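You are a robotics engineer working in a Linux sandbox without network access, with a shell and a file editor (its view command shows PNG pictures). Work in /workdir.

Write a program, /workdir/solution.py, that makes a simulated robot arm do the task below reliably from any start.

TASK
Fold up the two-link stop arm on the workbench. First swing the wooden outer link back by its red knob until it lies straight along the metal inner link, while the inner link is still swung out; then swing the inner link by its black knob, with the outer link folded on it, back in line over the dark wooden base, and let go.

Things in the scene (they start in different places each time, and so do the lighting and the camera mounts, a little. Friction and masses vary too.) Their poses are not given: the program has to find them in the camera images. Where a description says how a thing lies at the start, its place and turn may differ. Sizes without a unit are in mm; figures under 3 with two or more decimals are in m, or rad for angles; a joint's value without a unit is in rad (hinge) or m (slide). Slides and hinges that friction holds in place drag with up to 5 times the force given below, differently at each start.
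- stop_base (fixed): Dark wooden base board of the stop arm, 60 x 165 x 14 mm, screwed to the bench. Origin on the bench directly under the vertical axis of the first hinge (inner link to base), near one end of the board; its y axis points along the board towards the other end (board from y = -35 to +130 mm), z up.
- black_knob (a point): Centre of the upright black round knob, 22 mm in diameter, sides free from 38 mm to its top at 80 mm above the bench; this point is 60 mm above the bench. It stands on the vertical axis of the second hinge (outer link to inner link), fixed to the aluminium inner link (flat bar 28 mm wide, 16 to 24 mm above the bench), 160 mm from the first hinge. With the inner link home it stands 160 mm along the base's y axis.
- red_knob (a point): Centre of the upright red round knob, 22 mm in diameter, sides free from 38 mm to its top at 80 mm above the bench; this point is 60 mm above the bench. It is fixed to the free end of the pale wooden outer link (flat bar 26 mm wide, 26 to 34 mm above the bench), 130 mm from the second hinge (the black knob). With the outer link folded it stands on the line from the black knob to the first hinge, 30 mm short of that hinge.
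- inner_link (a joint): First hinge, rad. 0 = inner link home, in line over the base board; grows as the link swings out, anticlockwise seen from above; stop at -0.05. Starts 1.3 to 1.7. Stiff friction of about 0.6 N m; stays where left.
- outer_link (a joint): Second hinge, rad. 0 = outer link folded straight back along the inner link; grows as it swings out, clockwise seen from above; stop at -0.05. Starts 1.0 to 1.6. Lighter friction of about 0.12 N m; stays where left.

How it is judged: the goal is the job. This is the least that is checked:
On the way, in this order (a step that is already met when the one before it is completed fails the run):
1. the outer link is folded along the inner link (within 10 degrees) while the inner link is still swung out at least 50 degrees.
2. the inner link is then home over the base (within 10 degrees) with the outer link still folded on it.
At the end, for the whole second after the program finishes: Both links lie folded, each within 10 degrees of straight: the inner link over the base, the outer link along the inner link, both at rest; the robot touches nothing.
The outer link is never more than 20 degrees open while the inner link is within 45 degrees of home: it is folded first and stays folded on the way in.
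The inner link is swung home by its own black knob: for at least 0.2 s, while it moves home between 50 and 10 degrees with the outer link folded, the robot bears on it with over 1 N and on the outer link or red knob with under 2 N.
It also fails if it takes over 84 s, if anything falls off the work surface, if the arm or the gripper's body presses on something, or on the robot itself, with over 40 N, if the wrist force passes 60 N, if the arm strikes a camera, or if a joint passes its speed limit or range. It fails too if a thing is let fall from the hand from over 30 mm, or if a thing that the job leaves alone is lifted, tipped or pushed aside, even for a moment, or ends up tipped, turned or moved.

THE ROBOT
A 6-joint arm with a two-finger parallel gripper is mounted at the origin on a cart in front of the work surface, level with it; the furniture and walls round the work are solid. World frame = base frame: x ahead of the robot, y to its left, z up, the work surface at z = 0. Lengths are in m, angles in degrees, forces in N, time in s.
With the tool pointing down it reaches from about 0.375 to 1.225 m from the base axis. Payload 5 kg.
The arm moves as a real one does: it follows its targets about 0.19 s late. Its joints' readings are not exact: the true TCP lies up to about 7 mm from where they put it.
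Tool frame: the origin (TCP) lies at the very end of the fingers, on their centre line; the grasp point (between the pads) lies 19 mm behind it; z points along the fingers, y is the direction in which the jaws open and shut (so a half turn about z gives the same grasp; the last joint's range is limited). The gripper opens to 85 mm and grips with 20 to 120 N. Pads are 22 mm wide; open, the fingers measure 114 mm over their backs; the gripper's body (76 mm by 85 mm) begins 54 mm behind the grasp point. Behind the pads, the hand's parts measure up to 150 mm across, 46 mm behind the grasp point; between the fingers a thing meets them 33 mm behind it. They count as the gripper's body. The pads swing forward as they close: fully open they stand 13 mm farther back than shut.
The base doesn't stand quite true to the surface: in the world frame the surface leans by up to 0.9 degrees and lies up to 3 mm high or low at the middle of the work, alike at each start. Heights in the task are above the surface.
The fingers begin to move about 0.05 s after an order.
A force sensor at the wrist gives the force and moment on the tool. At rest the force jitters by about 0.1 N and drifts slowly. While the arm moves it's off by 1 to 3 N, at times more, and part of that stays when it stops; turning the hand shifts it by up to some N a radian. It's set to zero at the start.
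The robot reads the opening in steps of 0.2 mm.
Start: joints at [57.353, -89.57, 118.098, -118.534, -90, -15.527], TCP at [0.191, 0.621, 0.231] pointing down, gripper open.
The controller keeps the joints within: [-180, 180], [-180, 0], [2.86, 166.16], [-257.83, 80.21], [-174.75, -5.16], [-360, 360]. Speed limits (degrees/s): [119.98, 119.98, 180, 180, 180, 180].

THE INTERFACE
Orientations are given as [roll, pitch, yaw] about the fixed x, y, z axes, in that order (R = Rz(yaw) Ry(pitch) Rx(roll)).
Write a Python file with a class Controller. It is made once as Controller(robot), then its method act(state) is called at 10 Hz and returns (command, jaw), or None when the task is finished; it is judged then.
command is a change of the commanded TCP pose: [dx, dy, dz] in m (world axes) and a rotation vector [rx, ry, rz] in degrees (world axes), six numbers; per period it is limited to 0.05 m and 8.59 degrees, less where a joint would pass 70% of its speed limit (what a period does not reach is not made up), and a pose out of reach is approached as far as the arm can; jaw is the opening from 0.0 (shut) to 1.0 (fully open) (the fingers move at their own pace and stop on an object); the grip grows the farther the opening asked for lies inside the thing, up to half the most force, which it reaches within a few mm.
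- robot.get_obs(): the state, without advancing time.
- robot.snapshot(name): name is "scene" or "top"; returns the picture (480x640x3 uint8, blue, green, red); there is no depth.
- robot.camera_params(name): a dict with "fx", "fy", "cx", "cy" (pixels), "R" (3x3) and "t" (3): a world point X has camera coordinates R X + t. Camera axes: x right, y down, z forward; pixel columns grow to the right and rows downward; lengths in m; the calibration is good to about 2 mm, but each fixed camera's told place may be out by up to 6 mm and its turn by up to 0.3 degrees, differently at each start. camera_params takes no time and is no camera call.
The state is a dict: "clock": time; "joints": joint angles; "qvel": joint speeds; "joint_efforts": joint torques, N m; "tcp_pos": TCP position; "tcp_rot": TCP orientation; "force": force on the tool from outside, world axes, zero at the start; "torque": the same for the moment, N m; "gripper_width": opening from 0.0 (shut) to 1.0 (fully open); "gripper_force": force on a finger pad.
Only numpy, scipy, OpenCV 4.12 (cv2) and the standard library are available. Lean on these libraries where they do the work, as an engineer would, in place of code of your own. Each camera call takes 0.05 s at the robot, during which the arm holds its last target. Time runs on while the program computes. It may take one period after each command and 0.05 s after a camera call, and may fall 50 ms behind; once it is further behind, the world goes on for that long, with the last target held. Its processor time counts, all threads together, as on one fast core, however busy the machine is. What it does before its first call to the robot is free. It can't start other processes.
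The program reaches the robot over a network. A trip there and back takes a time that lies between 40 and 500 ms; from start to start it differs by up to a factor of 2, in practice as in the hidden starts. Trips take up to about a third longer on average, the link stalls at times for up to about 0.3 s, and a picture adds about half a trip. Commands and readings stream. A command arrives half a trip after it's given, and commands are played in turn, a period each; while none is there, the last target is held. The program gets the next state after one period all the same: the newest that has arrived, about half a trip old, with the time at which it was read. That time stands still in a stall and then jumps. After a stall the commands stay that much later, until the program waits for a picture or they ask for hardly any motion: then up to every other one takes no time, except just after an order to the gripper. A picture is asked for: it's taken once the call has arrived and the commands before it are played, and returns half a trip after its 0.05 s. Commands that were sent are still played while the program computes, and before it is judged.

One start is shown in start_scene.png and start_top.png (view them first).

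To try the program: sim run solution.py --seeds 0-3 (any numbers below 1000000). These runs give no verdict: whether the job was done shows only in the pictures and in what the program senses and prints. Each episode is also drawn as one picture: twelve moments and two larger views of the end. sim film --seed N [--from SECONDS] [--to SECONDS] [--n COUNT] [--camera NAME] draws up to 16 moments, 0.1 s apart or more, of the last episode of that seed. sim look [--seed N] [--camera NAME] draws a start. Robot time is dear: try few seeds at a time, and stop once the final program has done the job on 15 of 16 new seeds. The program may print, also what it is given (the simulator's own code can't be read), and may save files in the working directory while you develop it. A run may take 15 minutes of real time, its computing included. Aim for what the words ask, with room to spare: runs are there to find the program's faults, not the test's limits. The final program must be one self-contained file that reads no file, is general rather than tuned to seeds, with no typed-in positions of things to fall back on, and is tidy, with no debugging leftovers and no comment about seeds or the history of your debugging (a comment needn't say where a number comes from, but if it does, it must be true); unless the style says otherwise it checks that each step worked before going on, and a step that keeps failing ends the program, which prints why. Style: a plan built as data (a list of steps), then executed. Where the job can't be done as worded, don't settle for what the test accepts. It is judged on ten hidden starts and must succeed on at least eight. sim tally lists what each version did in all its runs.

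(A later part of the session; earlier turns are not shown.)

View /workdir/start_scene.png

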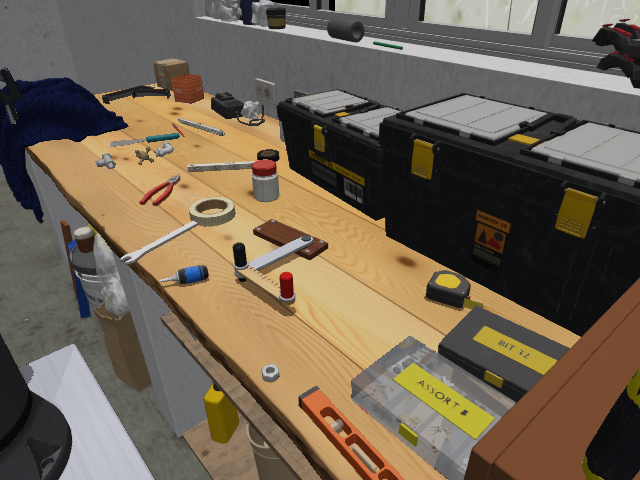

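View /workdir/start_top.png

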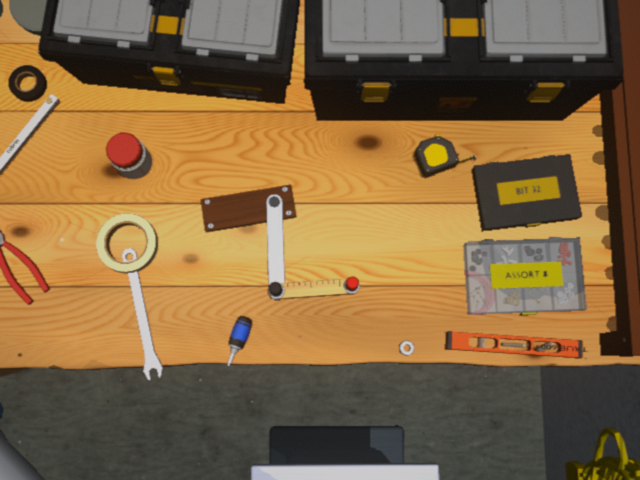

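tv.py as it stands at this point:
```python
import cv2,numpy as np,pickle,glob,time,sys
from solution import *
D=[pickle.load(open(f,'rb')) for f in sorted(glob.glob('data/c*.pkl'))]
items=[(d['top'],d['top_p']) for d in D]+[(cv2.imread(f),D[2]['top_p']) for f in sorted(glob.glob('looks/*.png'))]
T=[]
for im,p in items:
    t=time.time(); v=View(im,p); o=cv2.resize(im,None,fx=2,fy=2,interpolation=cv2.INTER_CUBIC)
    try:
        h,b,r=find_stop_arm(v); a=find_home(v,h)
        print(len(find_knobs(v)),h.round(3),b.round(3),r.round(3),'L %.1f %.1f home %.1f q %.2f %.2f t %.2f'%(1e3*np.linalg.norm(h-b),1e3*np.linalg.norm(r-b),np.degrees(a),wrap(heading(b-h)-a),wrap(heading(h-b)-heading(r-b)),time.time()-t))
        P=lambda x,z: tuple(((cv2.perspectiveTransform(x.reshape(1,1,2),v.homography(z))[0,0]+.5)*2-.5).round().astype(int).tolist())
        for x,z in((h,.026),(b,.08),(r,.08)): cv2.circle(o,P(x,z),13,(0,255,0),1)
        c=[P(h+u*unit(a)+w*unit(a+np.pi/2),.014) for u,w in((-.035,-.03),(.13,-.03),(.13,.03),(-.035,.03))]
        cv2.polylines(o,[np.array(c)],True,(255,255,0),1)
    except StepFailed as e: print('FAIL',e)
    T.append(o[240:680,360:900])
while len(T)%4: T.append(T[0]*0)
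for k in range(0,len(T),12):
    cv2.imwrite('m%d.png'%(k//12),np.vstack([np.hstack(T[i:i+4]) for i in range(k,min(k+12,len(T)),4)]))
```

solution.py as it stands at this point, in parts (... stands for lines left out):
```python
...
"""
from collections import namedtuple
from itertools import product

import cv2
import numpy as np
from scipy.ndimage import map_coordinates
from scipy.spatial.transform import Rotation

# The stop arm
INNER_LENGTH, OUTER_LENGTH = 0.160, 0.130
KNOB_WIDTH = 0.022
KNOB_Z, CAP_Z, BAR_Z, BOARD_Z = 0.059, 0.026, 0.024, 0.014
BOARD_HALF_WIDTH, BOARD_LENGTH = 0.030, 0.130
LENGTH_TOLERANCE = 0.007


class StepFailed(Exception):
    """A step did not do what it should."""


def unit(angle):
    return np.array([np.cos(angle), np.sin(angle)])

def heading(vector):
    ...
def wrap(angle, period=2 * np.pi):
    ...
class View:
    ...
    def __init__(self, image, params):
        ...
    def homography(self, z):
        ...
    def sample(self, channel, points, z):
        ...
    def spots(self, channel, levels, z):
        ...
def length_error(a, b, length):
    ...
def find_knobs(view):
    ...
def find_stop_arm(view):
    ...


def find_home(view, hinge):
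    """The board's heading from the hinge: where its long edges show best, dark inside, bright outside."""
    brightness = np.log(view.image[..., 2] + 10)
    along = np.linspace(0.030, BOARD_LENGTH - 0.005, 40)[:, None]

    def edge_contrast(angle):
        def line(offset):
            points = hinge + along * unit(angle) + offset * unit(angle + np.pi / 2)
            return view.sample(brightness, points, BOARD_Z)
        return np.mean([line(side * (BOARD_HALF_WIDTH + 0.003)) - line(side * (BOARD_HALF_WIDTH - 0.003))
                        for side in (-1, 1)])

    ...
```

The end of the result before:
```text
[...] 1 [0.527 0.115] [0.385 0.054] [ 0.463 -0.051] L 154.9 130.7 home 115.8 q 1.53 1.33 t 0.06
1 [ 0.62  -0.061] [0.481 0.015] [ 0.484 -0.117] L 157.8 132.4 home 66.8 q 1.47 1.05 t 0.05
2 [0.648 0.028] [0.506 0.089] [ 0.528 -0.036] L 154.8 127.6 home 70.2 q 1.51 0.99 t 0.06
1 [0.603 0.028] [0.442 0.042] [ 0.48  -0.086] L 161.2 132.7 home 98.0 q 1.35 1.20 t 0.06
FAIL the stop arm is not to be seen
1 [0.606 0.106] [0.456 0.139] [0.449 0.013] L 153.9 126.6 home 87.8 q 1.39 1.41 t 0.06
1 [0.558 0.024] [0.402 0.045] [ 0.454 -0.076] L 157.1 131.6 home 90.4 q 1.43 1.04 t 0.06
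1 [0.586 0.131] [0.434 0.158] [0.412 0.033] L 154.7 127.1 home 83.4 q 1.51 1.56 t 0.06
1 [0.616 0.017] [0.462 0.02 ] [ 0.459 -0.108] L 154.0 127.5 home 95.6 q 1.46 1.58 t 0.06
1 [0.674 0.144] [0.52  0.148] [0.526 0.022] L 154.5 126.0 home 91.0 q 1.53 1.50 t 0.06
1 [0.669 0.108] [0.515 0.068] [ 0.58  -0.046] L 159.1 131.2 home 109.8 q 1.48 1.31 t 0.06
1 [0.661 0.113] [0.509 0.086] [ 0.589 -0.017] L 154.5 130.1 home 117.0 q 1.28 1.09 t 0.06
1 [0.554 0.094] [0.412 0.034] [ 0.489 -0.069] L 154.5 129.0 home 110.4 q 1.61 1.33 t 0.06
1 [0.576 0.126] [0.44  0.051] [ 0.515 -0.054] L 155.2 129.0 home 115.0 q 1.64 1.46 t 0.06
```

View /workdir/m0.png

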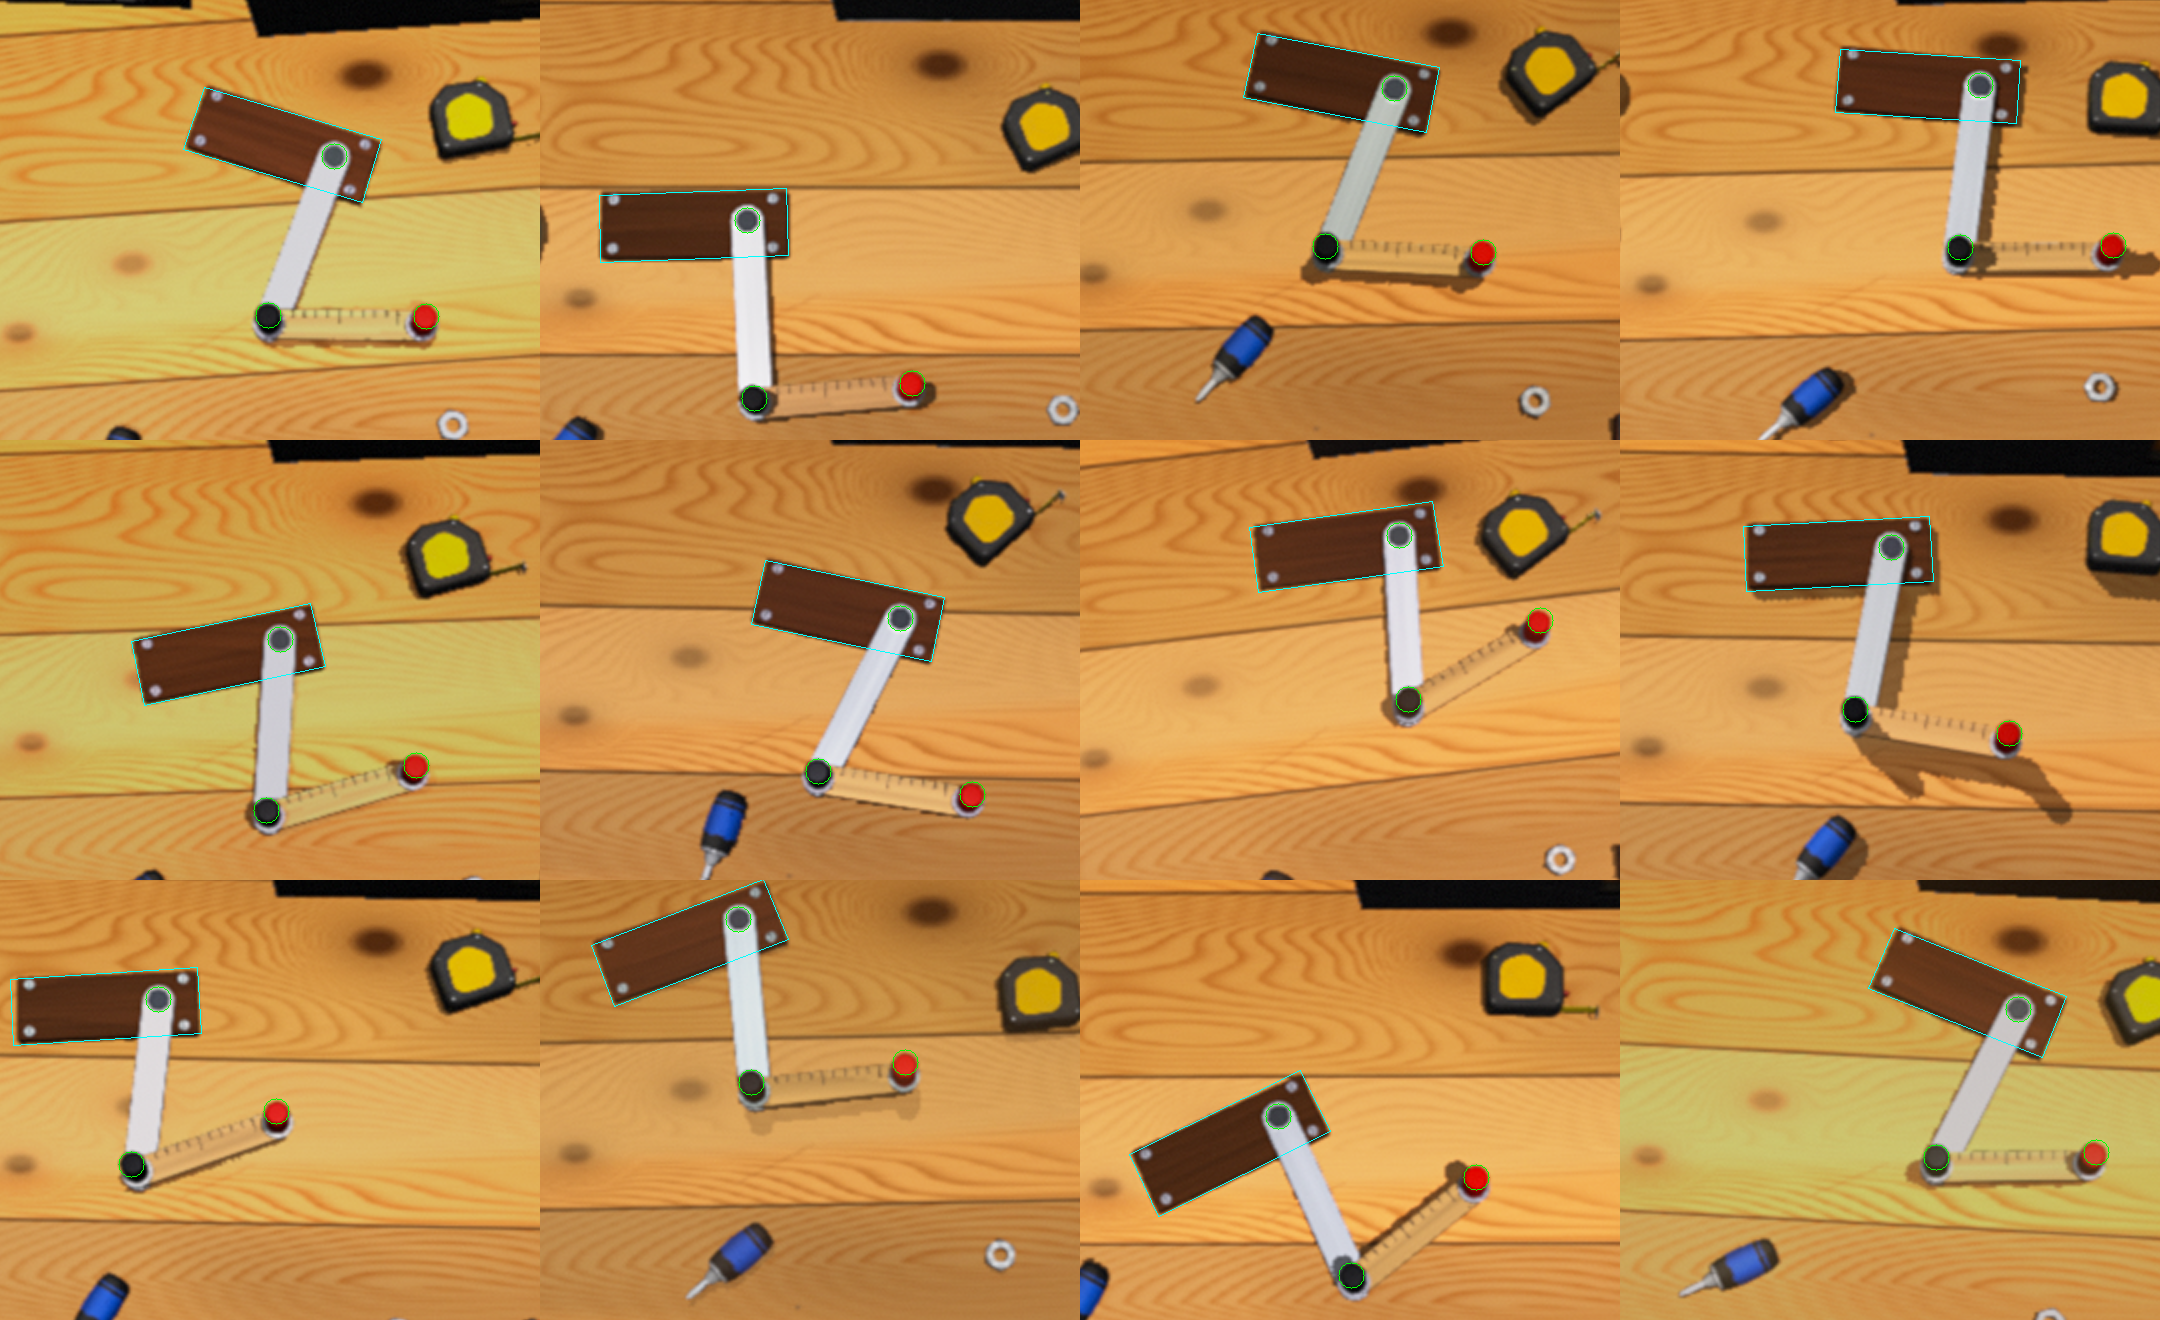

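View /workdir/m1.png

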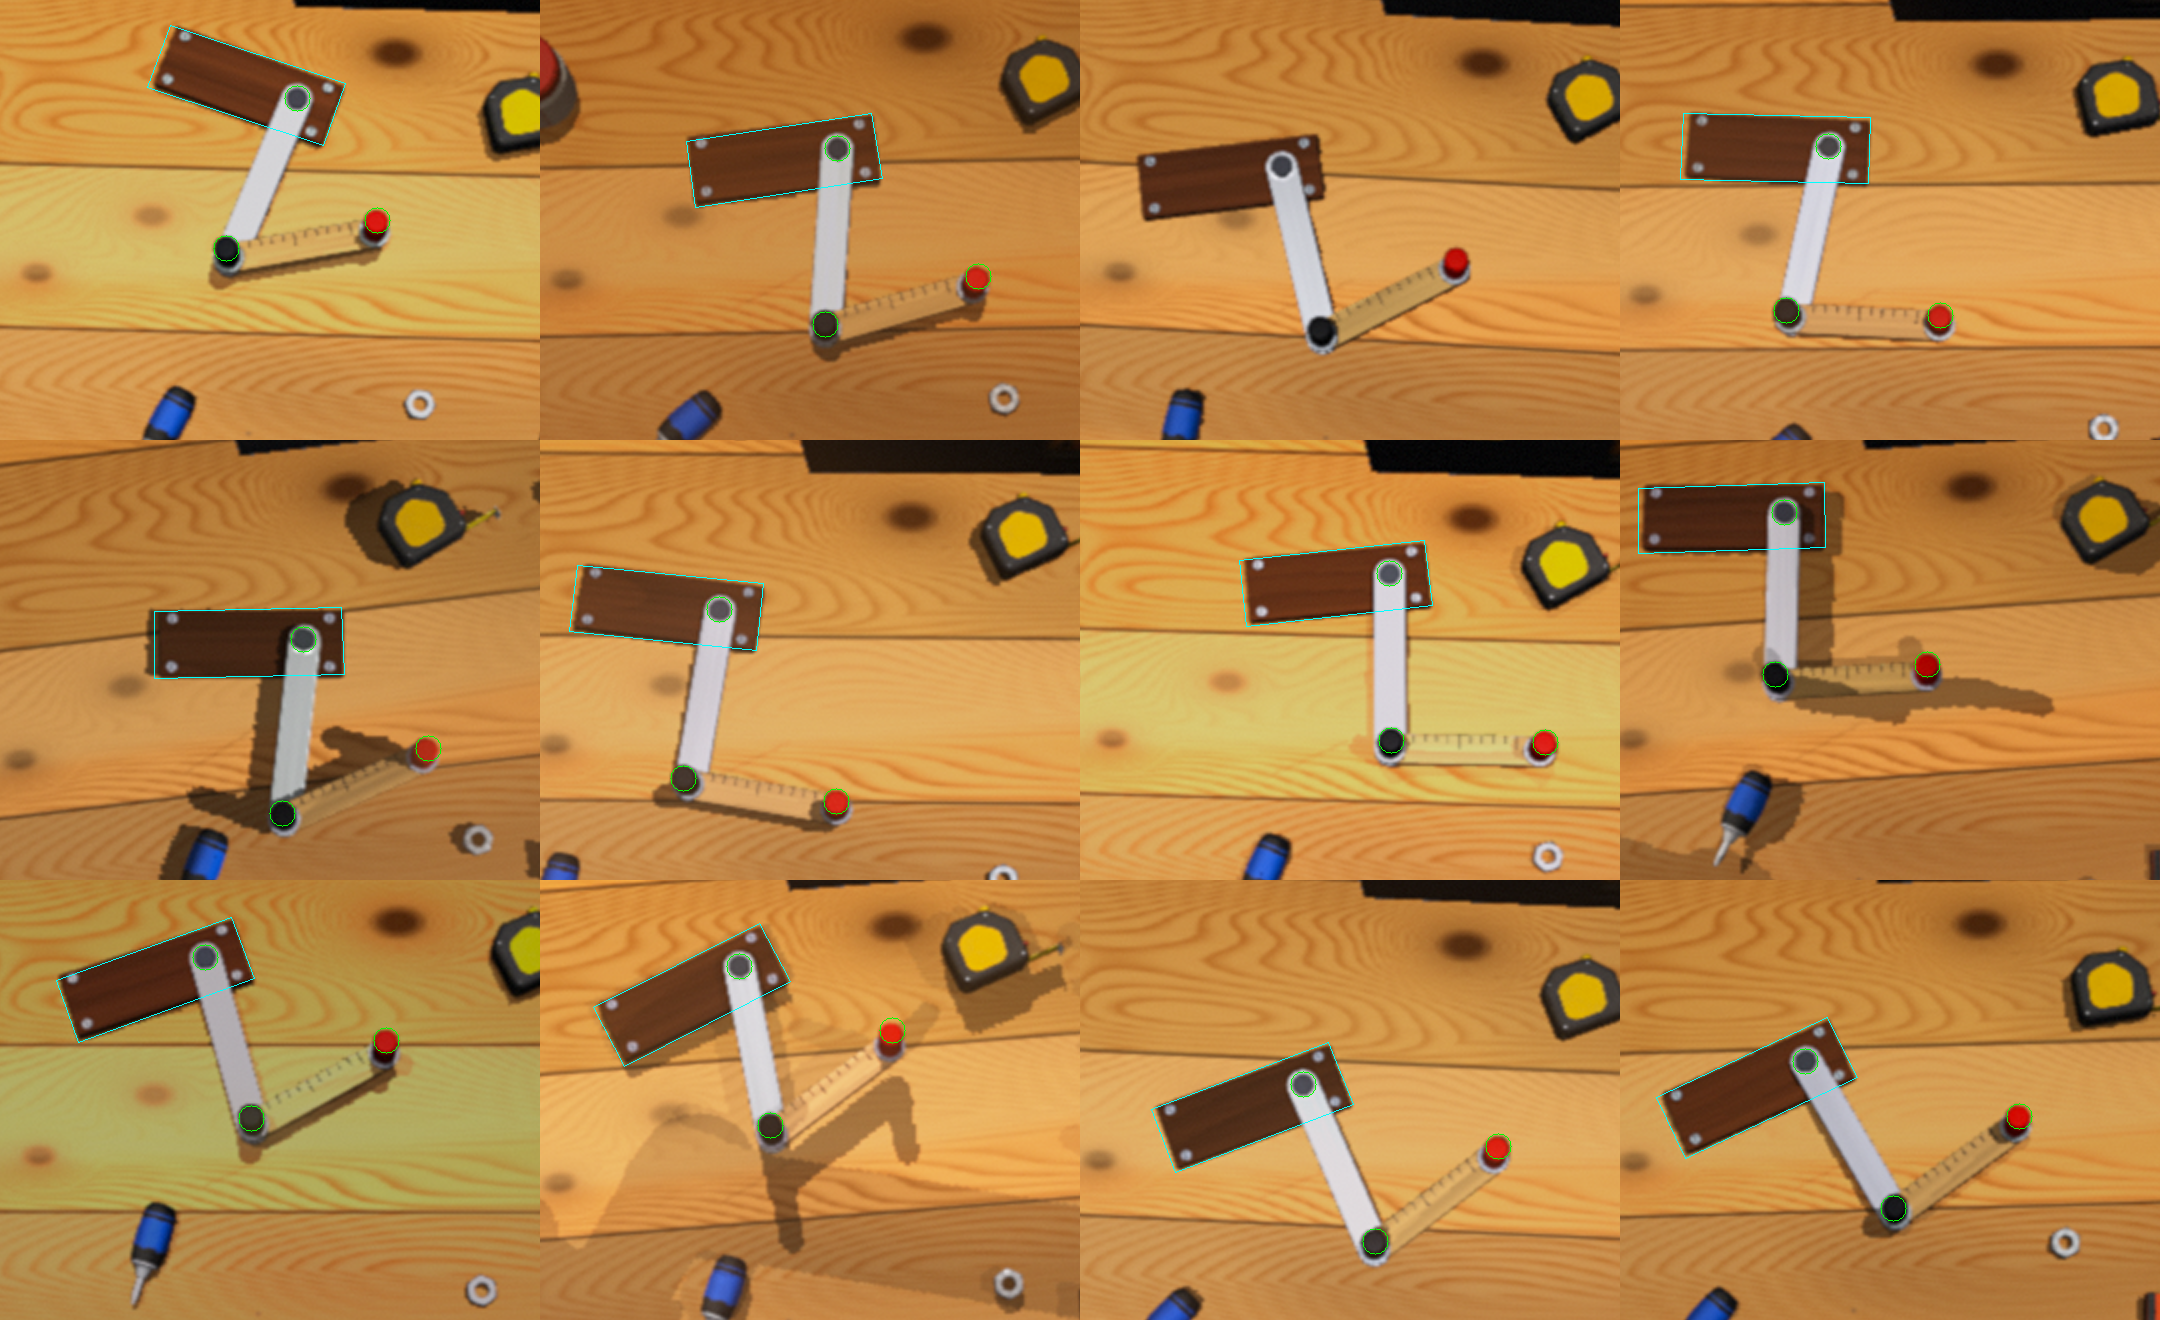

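```bash
cd /workdir; python3 - <<'E'
s=open('solution.py').read()
s=s.replace("LENGTH_TOLERANCE = 0.007\n",'''LENGTH_TOLERANCE = 0.010
FOLDED = np.radians(5)          # a link this near to straight counts as folded
SWUNG_OUT = np.radians(55)      # the inner link must stay out this far until the outer one is folded

# The hand
PERIOD = 0.1
FULL_OPENING = 0.085
APPROACH_OPENING = 0.066
SQUEEZE = 0.001                 # a light grip, so that the pads slip before the hinges bind
GRIP_Z, HOVER_Z = 0.052, 0.130  # heights of the fingertips
TRAVEL_SPEED, LOWER_SPEED, SWING_SPEED, FEEL_SPEED = 0.35, 0.06, 0.05, 0.014
TURN_SPEED = np.radians(65)
TOUCH_FORCE, BUMP_FORCE, JAM_FORCE = 0.6, 12.0, 38.0

ATTEMPTS = 3
LAST_START = 62.0               # s: an attempt begun later would not end in time
''')
s=s[:s.index("    def edge_contrast(angle):")]+'''    def edge_contrast(angle, shift=0.0):
        def line(offset):
            points = hinge + along * unit(angle) + (offset + shift) * unit(angle + np.pi / 2)
            return view.sample(brightness, points, BOARD_Z)
        return np.mean([line(side * (BOARD_HALF_WIDTH + 0.002)) - line(side * (BOARD_HALF_WIDTH - 0.002))
                        for side in (-1, 1)])

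    coarse = max(np.radians(np.arange(0, 360, 1.5)), key=edge_contrast)
    nearby = product(coarse + np.radians(np.linspace(-3, 3, 21)), np.linspace(-0.004, 0.004, 11))
    home, shift = max(nearby, key=lambda fit: edge_contrast(*fit))
    if edge_contrast(home, shift) < 0.2:
        raise StepFailed("the base board is not to be seen")
    return home


class StopArm:
    """The stop arm as the camera sees it; adding offset turns that into the arm's coordinates."""

    def __init__(self, view):
        self.hinge, self.black, self.red = find_stop_arm(view)
        self.home = find_home(view, self.hinge)
        self.offset = np.zeros(2)

    def update(self, view):
        """Find the knobs again; the hinge and the board are fixed."""
        pairs = [(black, red) for black, red in find_knobs(view)
                 if length_error(black, self.hinge, INNER_LENGTH) < LENGTH_TOLERANCE]
        if not pairs:
            raise StepFailed("the knobs are not to be seen")
        self.black, self.red = min(pairs, key=lambda pair: length_error(pair[0], self.hinge, INNER_LENGTH)
                                   + length_error(*pair, OUTER_LENGTH))

    @property
    def inner_angle(self):
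        return wrap(heading(self.black - self.hinge) - self.home)

    @property
    def outer_angle(self):
        return wrap(heading(self.hinge - self.black) - heading(self.red - self.black))

    def link(self, knob):
        """The link that carries a knob, in the arm's coordinates."""
        if knob == "red":
            return Link(self.red + self.offset, heading(self.red - self.black), OUTER_LENGTH, self.outer_angle)
        return Link(self.black + self.offset, heading(self.black - self.hinge), INNER_LENGTH, -self.inner_angle)


# ---------------------------------------------------------------- arm

class Arm:
    """Moves the downward-pointing hand. Motions are generators that yield one (command, jaw) a period."""

    def __init__(self, state):
        self.state = state
        self.position = np.array(state["tcp_pos"], float)
        self.yaw = np.radians(state["tcp_rot"][2])
        self.opening = FULL_OPENING
        self.start_position, self.start_yaw = self.position.copy(), self.yaw

    @property
    def force(self):
        return np.array(self.state["force"], float)

    @property
    def width(self):
        return self.state["gripper_width"] * FULL_OPENING

    @property
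    def jaw_axis(self):
        return unit(self.yaw - np.pi / 2)

    def command(self, position, yaw):
        change = np.concatenate([position - self.position, [0, 0, np.degrees(yaw - self.yaw)]])
        self.position, self.yaw = np.array(position, float), yaw
        return change, self.opening / FULL_OPENING

    def hold(self, seconds=PERIOD):
        for _ in range(round(seconds / PERIOD)):
            yield self.command(self.position, self.yaw)

    def wait_until(self, condition, timeout, complaint):
        deadline = self.state["clock"] + timeout
        while not condition():
            if self.state["clock"] > deadline:
                raise StepFailed(complaint)
            yield from self.hold()

    def follow(self, path, duration, force_limit=np.inf):
        """Run smoothly along path(share) -> (position, yaw), then wait for the arm to get there."""
        steps = int(np.ceil(duration / PERIOD)) + 3
        speeds = np.minimum(np.minimum(np.arange(1, steps + 1), np.arange(steps, 0, -1)), 4)
        resting_force = self.force
        for share in np.cumsum(speeds) / speeds.sum():
            if np.linalg.norm(self.force - resting_force) > force_limit:
                raise StepFailed(f"the hand met a force of over {force_limit:.0f} N")
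            yield self.command(*path(share))

    def settle(self):
        def arrived():
            yaw_error = wrap(np.radians(self.state["tcp_rot"][2]) - self.yaw)
            return (np.linalg.norm(self.state["tcp_pos"] - self.position) < 0.003 and abs(yaw_error) < 0.02
                    and np.abs(self.state["qvel"]).max() < 0.6)
        yield from self.wait_until(arrived, 3.0, "the hand did not reach its target")

    def move(self, xy, z, yaw, speed, force_limit=np.inf):
        """Move to a pose, curving round the robot's base so as to stay within reach."""
        start = np.array([np.linalg.norm(self.position[:2]), heading(self.position), self.position[2], self.yaw])
        goal = np.array([np.linalg.norm(xy), heading(xy), z, yaw])

        def path(share):
            radius, bearing, height, turn = start + share * (goal - start)
            return np.append(radius * unit(bearing), height), turn

        distance = np.linalg.norm(np.append(xy, z) - self.position)
        yield from self.follow(path, max(distance / speed, abs(yaw - self.yaw) / TURN_SPEED), force_limit)

    def open(self, opening):
        self.opening = opening
        yield from self.wait_until(lambda: abs(self.width - opening) < 0.003, 3.0, "the jaws did not open")

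    def feel(self):
        """Close slowly until a pad touches the knob; returns the knob's offset from the hand along the jaws."""
        readings = []
        for _ in range(3):
            readings.append(self.force[:2])
            yield from self.hold()
        resting_force = np.mean(readings, axis=0)
        free_width = self.width
        while self.opening > KNOB_WIDTH - 0.012:
            push = (self.force[:2] - resting_force) @ self.jaw_axis
            print("  feel %.2f w %.1f cmd %.1f push %.2f gf %.2f" % (self.state["clock"], self.width*1e3, self.opening*1e3, push, self.state["gripper_force"]), (self.force[:2] - resting_force).round(2))  # DBG
            if abs(push) > TOUCH_FORCE or self.state["gripper_force"] > 3 * TOUCH_FORCE:
                gap = max((free_width + self.width) / 2 - KNOB_WIDTH, 0)
                return np.sign(push) * gap / 2 * self.jaw_axis
            free_width = self.width
            self.opening -= FEEL_SPEED * PERIOD
            yield from self.hold()
        raise StepFailed("the jaws felt no knob")


# ---------------------------------------------------------------- plan

PLAN = [
    Stage("fold the outer link", "red",
          ["approach", "lower", "centre", "grip", "swing", "release", "park", "look", "check_outer"]),
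    Stage("swing the inner link home", "black",
          ["approach", "lower", "grip", "swing", "release", "park", "look", "check_home"]),
]
RECOVERY = ["release", "park", "look"]


class Controller:
    def __init__(self, robot):
        self.robot = robot
        self.arm = None
        self.stop_arm = None
        self.program = self.execute(PLAN)

    def act(self, state):
        if self.arm is None:
            self.arm = Arm(state)
        self.arm.state = state
        return next(self.program, None)

    def execute(self, plan):
        try:
            yield from self.run(["look"], None)
            for stage in plan:
                yield from self.attempt(stage)
            print("Done: both links are folded.")
        except StepFailed as failure:
            print(f"Stopped: {failure}.")

    def attempt(self, stage):
        for _ in range(ATTEMPTS):
            if self.arm.state["clock"] > LAST_START:
                raise StepFailed(f"no time is left to {stage.name}")
            try:
                yield from self.run(stage.steps, stage.knob)
                return
            except StepFailed as failure:
                print(f"Trying to {stage.name}: {failure}.")
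                yield from self.run(RECOVERY, stage.knob)
        raise StepFailed(f"{ATTEMPTS} attempts to {stage.name} failed")

    def run(self, steps, knob):
        for step in steps:
            print("%.1f" % self.arm.state["clock"], step, knob, (self.arm.state["tcp_pos"] - self.arm.position).round(4), self.arm.force.round(1))  # DBG
            yield from getattr(self, step)(knob) or ()

    def look(self, _):
        for tries_left in reversed(range(ATTEMPTS)):
            view = View(self.robot.snapshot("top"), self.robot.camera_params("top"))
            import pickle; pickle.dump(dict(top=view.image.astype(np.uint8), top_p=self.robot.camera_params("top")), open("data/r%d_%02d.pkl" % (abs(self.robot.camera_params("top")["t"][1])*1e6, self.arm.state["clock"]), "wb"))  # DBG
            try:
                if self.stop_arm is None:
                    self.stop_arm = StopArm(view)
                else:
                    self.stop_arm.update(view)
                break
            except StepFailed:
                if not tries_left:
                    raise
        print(f"Seen: inner link at {np.degrees(self.stop_arm.inner_angle):.1f} degrees, "
              f"outer link at {np.degrees(self.stop_arm.outer_angle):.1f}.")

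    def approach(self, knob):
        """Come above the knob with the jaws across its link."""
        arm, link = self.arm, self.stop_arm.link(knob)
        arm.opening = APPROACH_OPENING
        yaw = arm.yaw + wrap(link.heading - arm.yaw, np.pi)
        yield from arm.move(link.knob, HOVER_Z + 0.03, yaw, TRAVEL_SPEED)
        yield from arm.settle()

    def lower(self, _):
        arm = self.arm
        yield from arm.move(arm.position[:2], GRIP_Z, arm.yaw, LOWER_SPEED, BUMP_FORCE)
        yield from arm.settle()

    def centre(self, knob):
        """Measure the camera's offset by feeling the knob across and along its link."""
        arm, stop_arm = self.arm, self.stop_arm
        if stop_arm.outer_angle < np.radians(40):
            return  # a nearly folded link would not give way to the pads: keep the offset already measured
        across = arm.yaw
        for next_yaw in (across + np.pi / 2, across):
            stop_arm.offset = stop_arm.offset + (yield from arm.feel())
            print("  offset", stop_arm.offset.round(4))  # DBG
            yield from arm.open(APPROACH_OPENING - 0.008)
            yield from arm.move(stop_arm.link(knob).knob, GRIP_Z, next_yaw, LOWER_SPEED, BUMP_FORCE)
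            yield from arm.settle()

    def grip(self, _):
        arm = self.arm
        while arm.opening > KNOB_WIDTH - SQUEEZE:
            arm.opening = max(arm.opening - 0.004, KNOB_WIDTH - SQUEEZE)
            yield from arm.hold()
        yield from arm.wait_until(lambda: arm.width < KNOB_WIDTH + 0.002 and arm.state["gripper_force"] > 2,
                                  2.0, "the jaws did not close on the knob")

    def swing(self, knob):
        """Carry the knob round its hinge, turning the hand with the link."""
        arm, link = self.arm, self.stop_arm.link(knob)
        pivot = link.knob - link.length * unit(link.heading)
        yaw = arm.yaw

        def path(share):
            print("  sw %.2f %.2f w %.1f gf %.1f" % (arm.state["clock"], share, arm.width*1e3, arm.state["gripper_force"]), "rad %.1f tan %.1f z %.1f" % (arm.force[:2] @ unit(link.heading + share * link.turn), arm.force[:2] @ unit(link.heading + share * link.turn+np.pi/2), arm.force[2]))  # DBG
            turned = share * link.turn
            return np.append(pivot + link.length * unit(link.heading + turned), GRIP_Z), yaw + turned

        yield from arm.follow(path, abs(link.turn) * link.length / SWING_SPEED, JAM_FORCE)
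        yield from arm.settle()

    def release(self, _):
        """Let go and rise clear of the knobs."""
        arm = self.arm
        yield from arm.open(APPROACH_OPENING - 0.008)
        yield from arm.move(arm.position[:2], HOVER_Z + 0.03, arm.yaw, TRAVEL_SPEED / 2)

    def park(self, _):
        """Go back to the start, out of the camera's view."""
        arm = self.arm
        yaw = arm.start_yaw + wrap(arm.yaw - arm.start_yaw, np.pi)
        yield from arm.move(arm.start_position[:2], arm.start_position[2], yaw, TRAVEL_SPEED)
        yield from arm.settle()

    def check_outer(self, _):
        if abs(self.stop_arm.outer_angle) > FOLDED:
            raise StepFailed("the outer link is not folded")
        if self.stop_arm.inner_angle < SWUNG_OUT:
            raise StepFailed("the inner link is no longer swung out")

    def check_home(self, _):
        if abs(self.stop_arm.inner_angle) > FOLDED:
            raise StepFailed("the inner link is not home")
        if abs(self.stop_arm.outer_angle) > FOLDED:
            raise StepFailed("the outer link has opened")
'''
s=s.replace('''class StepFailed''','''Link = namedtuple("Link", "knob heading length turn")  # turn: anticlockwise, from here to folded
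Stage = namedtuple("Stage", "name knob steps")


class StepFailed''').replace("in time\n\n\nLink","in time\n\nLink").replace("from scipy.spatial.transform import Rotation\n","")
open('solution.py','w').write(s)
E
python3 tv.py | cut -c 1-120; sim run solution.py --seeds 0
```

```text
1 [ 0.632 -0.012] [0.487 0.054] [ 0.478 -0.075] L 159.4 129.7 home 67.5 q 1.54 1.21 t 0.08
1 [0.574 0.125] [0.414 0.115] [ 0.426 -0.014] L 160.4 129.4 home 89.7 q 1.64 1.54 t 0.08
1 [0.657 0.012] [0.508 0.073] [ 0.501 -0.057] L 160.9 130.7 home 76.2 q 1.42 1.23 t 0.08
1 [ 0.682 -0.025] [ 0.523 -0.001] [ 0.522 -0.131] L 160.6 130.0 home 82.8 q 1.55 1.43 t 0.08
1 [0.585 0.046] [0.427 0.062] [ 0.46  -0.066] L 159.2 131.6 home 99.3 q 1.31 1.21 t 0.08
1 [ 0.594 -0.021] [0.45  0.049] [ 0.433 -0.081] L 160.5 130.7 home 77.7 q 1.34 1.25 t 0.08
1 [0.651 0.008] [0.496 0.005] [ 0.561 -0.107] L 154.7 129.0 home 95.7 q 1.49 1.07 t 0.08
1 [0.641 0.05 ] [0.489 0.082] [ 0.467 -0.045] L 155.5 128.8 home 90.9 q 1.35 1.53 t 0.08
1 [0.631 0.15 ] [0.478 0.167] [0.52  0.047] L 153.9 127.1 home 91.5 q 1.43 1.12 t 0.08
2 [0.704 0.114] [0.546 0.102] [ 0.561 -0.028] L 158.7 130.3 home 109.2 q 1.31 1.53 t 0.08
1 [0.527 0.115] [0.385 0.054] [ 0.463 -0.051] L 154.9 130.7 home 114.6 q 1.55 1.33 t 0.08
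1 [ 0.62  -0.061] [0.481 0.015] [ 0.484 -0.117] L 157.8 132.4 home 65.1 q 1.50 1.05 t 0.08
2 [0.648 0.028] [0.506 0.089] [ 0.528 -0.036] L 154.8 127.6 home 68.7 q 1.53 0.99 t 0.08
1 [0.603 0.028] [0.442 0.042] [ 0.48  -0.086] L 161.2 132.7 home 96.3 q 1.38 1.20 t 0.08
1 [0.589 0.112] [0.44  0.078] [ 0.496 -0.035] L 153.0 126.4 home 95.7 q 1.70 1.33 t 0.08
1 [0.606 0.106] [0.456 0.139] [0.449 0.013] L 153.9 126.6 home 86.1 q 1.42 1.41 t 0.08
1 [0.558 0.024] [0.402 0.045] [ 0.454 -0.076] L 157.1 131.6 home 88.8 q 1.46 1.04 t 0.08
1 [0.586 0.131] [0.434 0.158] [0.412 0.033] L 154.7 127.1 home 81.6 q 1.54 1.56 t 0.08
1 [0.616 0.017] [0.462 0.02 ] [ 0.459 -0.108] L 154.0 127.5 home 94.2 q 1.48 1.58 t 0.08
1 [0.674 0.144] [0.52  0.148] [0.526 0.022] L 154.5 126.0 home 89.1 q 1.56 1.50 t 0.08
1 [0.669 0.108] [0.515 0.068] [ 0.58  -0.046] L 159.1 131.2 home 107.7 q 1.52 1.31 t 0.08
1 [0.661 0.113] [0.509 0.086] [ 0.589 -0.017] L 154.5 130.1 home 115.8 q 1.30 1.09 t 0.08
1 [0.554 0.094] [0.412 0.034] [ 0.489 -0.069] L 154.5 129.0 home 109.2 q 1.63 1.33 t 0.08
1 [0.576 0.126] [0.44  0.051] [ 0.515 -0.054] L 155.2 129.0 home 113.7 q 1.66 1.46 t 0.08
seed 0: ran (69.92 s, 0.08 s of it while the program computed)
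  peaks (forces smoothed over 0.04 s; joint_speed as a share of its limit): {'wrist_N': 44.59, 'joint_speed': 0.48}
  printed:
    0.0 look None [0. 0. 0.] [0. 0. 0.]
    Seen: inner link at 94.0 degrees, outer link at 88.3.
    0.0 approach red [0. 0. 0.] [0. 0. 0.]
    3.8 lower red [0.     0.0001 0.    ] [-2.3  0.2 -0.1]
    6.6 centre red [-0.      0.      0.0003] [-2.2  0.2 -0. ]
      feel 6.89 w 66.1 cmd 66.0 push 0.04 gf 0.00 [ 0.06 -0.2 ]
      feel 6.99 w 66.1 cmd 64.6 push 0.20 gf 0.00 [0.2  0.05]
      feel 7.08 w 66.1 cmd 63.2 push 0.20 gf 0.00 [ 0.21 -0.05]
      feel 7.19 w 66.1 cmd 61.8 push 0.14 gf 0.00 [ 0.14 -0.04]
      feel 7.28 w 66.1 cmd 60.4 push 0.10 gf 0.00 [0.09 0.11]
      feel 7.37 w 64.7 cmd 59.0 push -0.04 gf 0.00 [-0.05  0.12]
      feel 7.45 w 63.3 cmd 57.6 push 0.15 gf 0.00 [ 0.16 -0.09]
      feel 7.58 w 61.8 cmd 56.2 push 0.05 gf 0.00 [0.04 0.05]
      feel 7.67 w 60.4 cmd 54.8 push -0.04 gf 0.00 [-0.04  0.01]
      feel 7.78 w 59.0 cmd 53.4 push -0.01 gf 0.00 [-0.02  0.07]
      feel 7.89 w 57.6 cmd 52.0 push 0.13 gf 0.00 [ 0.14 -0.03]
      feel 7.99 w 56.3 cmd 50.6 push 0.04 gf 0.00 [ 0.05 -0.09]
      feel 8.07 w 54.9 cmd 49.2 push 0.20 gf 0.00 [0.19 0.16]
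      feel 8.19 w 53.3 cmd 47.8 push 0.13 gf 0.00 [0.12 0.08]
      feel 8.28 w 52.0 cmd 46.4 push -0.00 gf 0.00 [-0.   -0.02]
      feel 8.38 w 50.6 cmd 45.0 push -0.01 gf 0.00 [-0.03  0.17]
      feel 8.48 w 49.2 cmd 43.6 push 0.11 gf 0.00 [0.11 0.01]
      feel 8.58 w 47.8 cmd 42.2 push 0.10 gf 0.00 [0.09 0.19]
      feel 8.68 w 46.4 cmd 40.8 push -0.02 gf 0.00 [-0.02  0.03]
      feel 8.78 w 45.1 cmd 39.4 push 0.29 gf 0.00 [ 0.3  -0.06]
      feel 8.88 w 43.7 cmd 38.0 push 0.02 gf 0.00 [ 0.03 -0.16]
      feel 8.98 w 42.2 cmd 36.6 push -0.08 gf 0.00 [-0.08 -0.07]
      feel 9.07 w 40.8 cmd 35.2 push 0.05 gf 0.00 [ 0.06 -0.06]
      feel 9.19 w 39.4 cmd 33.8 push -0.10 gf 0.00 [-0.1  -0.11]
      feel 9.28 w 38.0 cmd 32.4 push 0.05 gf 0.00 [0.04 0.15]
      feel 9.38 w 36.6 cmd 31.0 push 0.21 gf 0.00 [0.2  0.18]
      feel 9.45 w 35.4 cmd 29.6 push 0.07 gf 0.00 [ 0.07 -0.  ]
      feel 9.57 w 33.9 cmd 28.2 push 0.06 gf 0.00 [ 0.06 -0.02]
      feel 9.68 w 32.3 cmd 26.8 push 0.09 gf 0.00 [ 0.09 -0.02]
      feel 9.79 w 31.0 cmd 25.4 push -0.04 gf 0.00 [-0.05  0.12]
      feel 9.88 w 29.6 cmd 24.0 push 0.03 gf 0.00 [0.03 0.07]
      feel 9.96 w 28.4 cmd 22.6 push 0.13 gf 0.00 [ 0.14 -0.11]
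      feel 10.09 w 26.8 cmd 21.2 push -0.06 gf 0.00 [-0.06 -0.05]
      feel 10.18 w 25.4 cmd 19.8 push -2.49 gf 1.33 [-2.41 -0.92]
      offset [-0.0021 -0.0002]
      feel 13.89 w 57.9 cmd 58.0 push -0.04 gf 0.00 [ 0.09 -0.03]
      feel 13.98 w 57.9 cmd 56.6 push -0.11 gf 0.00 [ 0.05 -0.11]
      feel 14.09 w 57.9 cmd 55.2 push -0.16 gf 0.00 [-0.01 -0.16]
      feel 14.18 w 57.9 cmd 53.8 push -0.13 gf 0.00 [ 0.09 -0.12]
      feel 14.27 w 57.9 cmd 52.4 push -0.22 gf 0.00 [-0.26 -0.24]
      feel 14.38 w 56.6 cmd 51.0 push -0.03 gf 0.00 [-0.08 -0.04]
      feel 14.47 w 55.2 cmd 49.6 push -0.13 gf 0.00 [ 0.02 -0.13]
      feel 14.59 w 53.8 cmd 48.2 push 0.07 gf 0.00 [-0.02  0.07]
      feel 14.68 w 52.4 cmd 46.8 push 0.01 gf 0.00 [-0.12 -0.  ]
      feel 14.78 w 51.0 cmd 45.4 push -0.06 gf 0.00 [-0.11 -0.07]
      feel 14.88 w 49.7 cmd 44.0 push -0.06 gf 0.00 [-0.02 -0.06]
      feel 14.97 w 48.3 cmd 42.6 push -0.17 gf 0.00 [-0.07 -0.18]
      feel 15.07 w 46.9 cmd 41.2 push -0.00 gf 0.00 [-0.09 -0.01]
      feel 15.19 w 45.4 cmd 39.8 push 0.07 gf 0.00 [0.05 0.08]
      feel 15.27 w 44.0 cmd 38.4 push -0.18 gf 0.00 [ 0.03 -0.18]
      feel 15.38 w 42.6 cmd 37.0 push -0.13 gf 0.00 [-0.16 -0.15]
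      feel 15.49 w 41.2 cmd 35.6 push -0.11 gf 0.00 [-0.02 -0.12]
      feel 15.58 w 39.9 cmd 34.2 push -0.08 gf 0.00 [-0.01 -0.08]
      feel 15.68 w 38.5 cmd 32.8 push -0.09 gf 0.00 [ 0.23 -0.07]
      feel 15.79 w 36.9 cmd 31.4 push -0.05 gf 0.00 [ 0.13 -0.04]
      feel 15.88 w 35.6 cmd 30.0 push -0.20 gf 0.00 [ 0.07 -0.2 ]
      feel 15.97 w 34.2 cmd 28.6 push -0.08 gf 0.00 [ 0.05 -0.08]
      feel 16.09 w 32.8 cmd 27.2 push -0.13 gf 0.00 [-0.09 -0.14]
      feel 16.18 w 31.4 cmd 25.8 push -0.15 gf 0.00 [-0.14 -0.16]
      feel 16.25 w 30.2 cmd 24.4 push -0.10 gf 0.00 [ 0.02 -0.1 ]
      feel 16.37 w 28.7 cmd 23.0 push -0.13 gf 0.00 [ 0.04 -0.13]
      feel 16.48 w 27.3 cmd 21.6 push 0.09 gf 0.00 [-0.09  0.09]
      feel 16.58 w 25.8 cmd 20.2 push -0.07 gf 0.00 [-0.01 -0.07]
      feel 16.68 w 24.4 cmd 18.8 push -1.07 gf 0.51 [-0.21 -1.09]
      offset [-0.0019 -0.0017]
    20.0 grip red [0. 0. 0.] [-2.3  0.1  0.2]
    21.4 swing red [ 0.0003 -0.0001  0.0002] [-0.4  0.7  2.7]
      sw 21.36 0.01 w 21.5 gf 19.3 rad -0.7 tan -0.3 z 2.7
      sw 21.48 0.02 w 21.5 gf 19.5 rad -0.8 tan -0.3 z 2.6
      sw 21.59 0.04 w 21.5 gf 19.5 rad -0.5 tan -0.2 z 2.4
      sw 21.68 0.06 w 21.5 gf 19.5 rad -0.7 tan -0.1 z 2.2
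      sw 21.79 0.09 w 21.5 gf 19.5 rad -0.8 tan -0.1 z 2.4
      sw 21.89 0.11 w 21.5 gf 19.7 rad -1.1 tan -4.6 z 5.0
      sw 21.98 0.13 w 21.5 gf 19.7 rad -1.5 tan -4.6 z 5.8
      sw 22.08 0.16 w 21.5 gf 19.7 rad -0.9 tan -4.4 z 5.6
      sw 22.15 0.18 w 21.5 gf 19.7 rad -1.1 tan -4.7 z 4.2
      sw 22.15 0.21 w 21.5 gf 19.7 rad -1.3 tan -4.6 z 4.2
      sw 22.39 0.23 w 21.5 gf 19.6 rad -0.1 tan -5.1 z 2.4
      sw 22.49 0.26 w 21.5 gf 19.5 rad 0.5 tan -5.6 z 1.9
      sw 22.59 0.28 w 21.5 gf 19.6 rad 0.5 tan -5.8 z 2.3
      sw 22.68 0.30 w 21.5 gf 19.6 rad 1.1 tan -5.9 z 1.5
      sw 22.79 0.33 w 21.5 gf 19.5 rad 1.4 tan -5.6 z 0.4
      sw 22.89 0.35 w 21.5 gf 19.5 rad 1.6 tan -5.2 z -0.2
      sw 22.96 0.38 w 21.5 gf 19.5 rad 1.6 tan -6.5 z -1.1
      sw 23.08 0.40 w 21.5 gf 19.5 rad 2.6 tan -6.8 z -1.6
      sw 23.18 0.43 w 21.5 gf 19.5 rad 2.4 tan -7.0 z -3.1
      sw 23.27 0.45 w 21.5 gf 19.5 rad 3.6 tan -7.0 z -3.9
      sw 23.38 0.48 w 21.5 gf 19.6 rad 4.4 tan -7.3 z -4.2
      sw 23.48 0.50 w 21.5 gf 19.6 rad 4.8 tan -7.1 z -5.0
      sw 23.57 0.52 w 21.5 gf 19.6 rad 5.7 tan -7.4 z -6.2
      sw 23.68 0.55 w 21.5 gf 19.6 rad 4.4 tan -8.4 z -6.7
      sw 23.79 0.57 w 21.5 gf 19.6 rad 5.6 tan -7.2 z -7.5
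      sw 23.89 0.60 w 21.5 gf 19.6 rad 5.8 tan -7.7 z -8.9
      sw 23.98 0.62 w 21.5 gf 19.6 rad 6.3 tan -8.2 z -9.7
      sw 24.06 0.65 w 21.5 gf 19.6 rad 5.6 tan -8.0 z -10.7
      sw 24.06 0.67 w 21.5 gf 19.6 rad 5.3 tan -8.3 z -10.7
      sw 24.06 0.70 w 21.5 gf 19.6 rad 5.0 tan -8.4 z -10.7
      sw 24.37 0.72 w 21.5 gf 19.6 rad 5.8 tan -8.8 z -12.1
      sw 24.47 0.74 w 21.5 gf 19.6 rad 6.2 tan -9.0 z -13.5
      sw 24.58 0.77 w 21.5 gf 19.6 rad 6.8 tan -8.9 z -13.7
      sw 24.68 0.79 w 21.5 gf 19.6 rad 6.4 tan -9.2 z -14.7
      sw 24.79 0.82 w 21.5 gf 19.5 rad 6.7 tan -10.0 z -16.2
      sw 24.85 0.84 w 21.5 gf 19.5 rad 7.4 tan -10.1 z -17.0
      sw 24.94 0.87 w 21.5 gf 19.5 rad 7.6 tan -9.8 z -18.2
      sw 25.07 0.89 w 21.5 gf 19.4 rad 8.6 tan -10.6 z -19.6
      sw 25.19 0.91 w 21.5 gf 19.3 rad 9.4 tan -11.3 z -21.3
      sw 25.27 0.94 w 21.5 gf 19.3 rad 10.1 tan -11.8 z -22.1
      sw 25.39 0.96 w 21.5 gf 19.2 rad 11.1 tan -12.1 z -24.2
      sw 25.48 0.98 w 21.3 gf 19.1 rad 12.5 tan -12.4 z -26.1
      sw 25.57 0.99 w 21.3 gf 19.0 rad 13.8 tan -13.5 z -28.0
      sw 25.67 1.00 w 21.3 gf 19.0 rad 14.6 tan -13.3 z -28.7
    26.7 release red [ 0.0011 -0.0004  0.0001] [ 21.2  -8.8 -31.6]
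    28.4 park red [ 0.0003 -0.     -0.069 ] [-5.8 -5.9  0.1]
    32.6 look red [ 0.0001 -0.0001 -0.    ] [ 4.1 -4.4 -0.1]
    Seen: inner link at 92.8 degrees, outer link at 0.7.
    32.6 check_outer red [ 0.0001 -0.0001 -0.    ] [ 4.1 -4.4 -0.1]
    32.6 approach black [ 0.0001 -0.0001 -0.    ] [ 4.1 -4.4 -0.1]
    36.0 lower black [0.0001 0.0002 0.    ] [ 4.  -4.3  0.3]
    38.8 grip black [-0.      0.      0.0003] [ 4.4 -4.3 -0. ]
    40.3 swing black [-0.      0.0002  0.    ] [0.8 2.  6.3]
      sw 40.29 0.00 w 22.1 gf 3.9 rad -0.9 tan -1.9 z 6.3
      sw 40.38 0.01 w 21.5 gf 20.7 rad 1.8 tan -2.0 z 10.6
      sw 40.49 0.03 w 21.5 gf 20.7 rad 1.2 tan -1.9 z 9.6
      sw 40.55 0.05 w 21.5 gf 20.7 rad 1.2 tan -1.7 z 9.7
      sw 40.69 0.07 w 21.5 gf 20.7 rad 1.4 tan -1.7 z 9.8
      sw 40.78 0.09 w 21.5 gf 20.5 rad 1.3 tan 2.2 z 9.5
      sw 40.88 0.11 w 21.5 gf 20.1 rad 1.1 tan 9.7 z 8.9
      sw 40.96 0.12 w 21.5 gf 20.1 rad 0.7 tan 10.1 z 9.0
      sw 41.09 0.14 w 21.5 gf 20.1 rad 1.3 tan 10.3 z 9.6
      sw 41.14 0.16 w 21.5 gf 20.1 rad 1.5 tan 9.9 z 9.2
      sw 41.26 0.18 w 21.5 gf 20.1 rad 1.2 tan 10.0 z 9.4
      sw 41.39 0.20 w 21.5 gf 20.1 rad 1.2 tan 9.7 z 8.6
      sw 41.48 0.22 w 21.5 gf 20.0 rad 1.3 tan 9.5 z 7.4
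      sw 41.58 0.24 w 21.5 gf 20.0 rad 0.7 tan 9.9 z 7.3
      sw 41.68 0.26 w 21.5 gf 19.9 rad 1.1 tan 9.9 z 6.4
      sw 41.79 0.28 w 21.5 gf 19.8 rad 1.2 tan 9.6 z 6.3
      sw 41.88 0.30 w 21.5 gf 19.8 rad 1.1 tan 9.5 z 5.9
      sw 41.98 0.32 w 21.5 gf 19.7 rad 0.5 tan 9.6 z 5.0
      sw 42.09 0.34 w 21.5 gf 19.7 rad 0.9 tan 9.2 z 4.6
      sw 42.17 0.36 w 21.5 gf 19.6 rad -0.1 tan 9.4 z 4.0
      sw 42.27 0.38 w 21.5 gf 19.6 rad 0.6 tan 9.7 z 4.0
      sw 42.38 0.39 w 21.5 gf 19.5 rad 1.3 tan 9.6 z 3.2
      sw 42.45 0.41 w 21.5 gf 19.5 rad 1.3 tan 9.8 z 3.2
      sw 42.58 0.43 w 21.5 gf 19.4 rad 1.7 tan 10.0 z 3.1
      sw 42.68 0.45 w 21.5 gf 19.4 rad 1.6 tan 9.2 z 2.8
      sw 42.76 0.47 w 21.5 gf 19.4 rad 2.5 tan 9.8 z 2.7
      sw 42.88 0.49 w 21.5 gf 19.3 rad 3.5 tan 9.7 z 2.4
      sw 42.98 0.51 w 21.5 gf 19.3 rad 4.1 tan 10.0 z 2.6
      sw 43.08 0.53 w 21.5 gf 19.2 rad 4.6 tan 10.4 z 2.5
      sw 43.17 0.55 w 21.5 gf 19.2 rad 5.4 tan 9.9 z 2.5
      sw 43.25 0.57 w 21.5 gf 19.2 rad 5.8 tan 10.8 z 2.6
      sw 43.37 0.59 w 21.5 gf 19.2 rad 7.1 tan 10.8 z 2.0
      sw 43.46 0.61 w 21.5 gf 19.1 rad 7.9 tan 11.3 z 2.2
      sw 43.57 0.62 w 21.5 gf 19.1 rad 8.7 tan 11.3 z 2.0
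      sw 43.67 0.64 w 21.5 gf 19.1 rad 9.6 tan 11.6 z 2.6
      sw 43.78 0.66 w 21.5 gf 19.0 rad 11.0 tan 12.1 z 2.4
      sw 43.88 0.68 w 21.5 gf 19.0 rad 11.6 tan 12.2 z 1.9
      sw 43.88 0.70 w 21.5 gf 19.0 rad 11.2 tan 12.6 z 1.9
      sw 44.08 0.72 w 21.5 gf 19.0 rad 14.5 tan 13.2 z 1.1
      sw 44.17 0.74 w 21.5 gf 18.9 rad 16.4 tan 12.7 z 1.2
      sw 44.26 0.76 w 21.5 gf 18.9 rad 16.3 tan 13.4 z -0.0
      sw 44.39 0.78 w 21.5 gf 18.9 rad 18.4 tan 14.3 z -0.8
      sw 44.48 0.80 w 21.5 gf 18.9 rad 19.9 tan 13.8 z -1.3
      sw 44.58 0.82 w 21.5 gf 18.9 rad 20.7 tan 14.5 z -1.7
      sw 44.66 0.84 w 21.5 gf 18.8 rad 21.4 tan 14.3 z -2.4
      sw 44.79 0.86 w 21.5 gf 18.8 rad 23.1 tan 14.8 z -4.0
      sw 44.88 0.88 w 21.5 gf 18.8 rad 24.6 tan 14.6 z -4.7
      sw 44.98 0.89 w 21.5 gf 18.7 rad 25.6 tan 14.8 z -5.9
      sw 45.08 0.91 w 21.5 gf 18.7 rad 24.8 tan 15.4 z -6.4
      sw 45.17 0.93 w 21.5 gf 18.7 rad 25.1 tan 15.6 z -7.5
      sw 45.27 0.95 w 21.5 gf 18.7 rad 27.5 tan 16.1 z -8.6
      sw 45.35 0.97 w 21.5 gf 18.7 rad 28.7 tan 16.2 z -9.3
      sw 45.49 0.99 w 21.5 gf 18.6 rad 27.7 tan 15.5 z -10.9
      sw 45.56 1.00 w 21.5 gf 18.6 rad 28.7 tan 15.5 z -11.7
      sw 45.64 1.00 w 21.3 gf 18.6 rad 29.9 tan 14.4 z -12.8
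    Trying to swing the inner link home: the hand did not reach its target.
    48.9 release black [-0.0019  0.002  -0.0011] [ -7.6  28.2 -16.8]
    50.6 park black [ 0.0003  0.     -0.0617] [ -0.7 -10.4  -0. ]
    54.7 look black [ 0.0001 -0.     -0.    ] [-1.6  0.2  0.2]
    Seen: inner link at 1.3 degrees, outer link at -0.0.
    54.7 approach black [ 0.0001 -0.     -0.    ] [-1.6  0.2  0.2]
    58.0 lower black [-0.0001  0.0003  0.    ] [-1.3  0.4 -0. ]
    60.8 grip black [-0.     -0.      0.0003] [-1.5  0.   0.1]
    62.3 swing black [0.0004 0.     0.0002] [ 4.2  0.8 -3.9]
      sw 62.31 0.17 w 22.1 gf 2.9 rad 0.8 tan -4.2 z -3.9
      sw 62.39 0.50 w 21.5 gf 18.2 rad 0.7 tan -2.6 z -1.1
      sw 62.50 0.83 w 21.5 gf 18.2 rad 0.7 tan -2.9 z -1.3
      sw 62.61 1.00 w 21.5 gf 18.2 rad 0.8 tan -2.7 z -1.3
    63.4 release black [-0.0002  0.0001  0.0001] [-6.7 -0.1  7.5]
    65.1 park black [ 0.0002  0.     -0.0654] [-1.7  0.5 -0.2]
    67.8 look black [ 0.0004 -0.0001 -0.0001] [-1.4 -0.1 -0. ]
    Seen: inner link at 0.4 degrees, outer link at -0.0.
    67.8 check_home black [ 0.0004 -0.0001 -0.0001] [-1.4 -0.1 -0. ]
    Done: both links are folded.
seed 0 drawn, picture: /workdir/pics/film_7_0.png
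1 run
```

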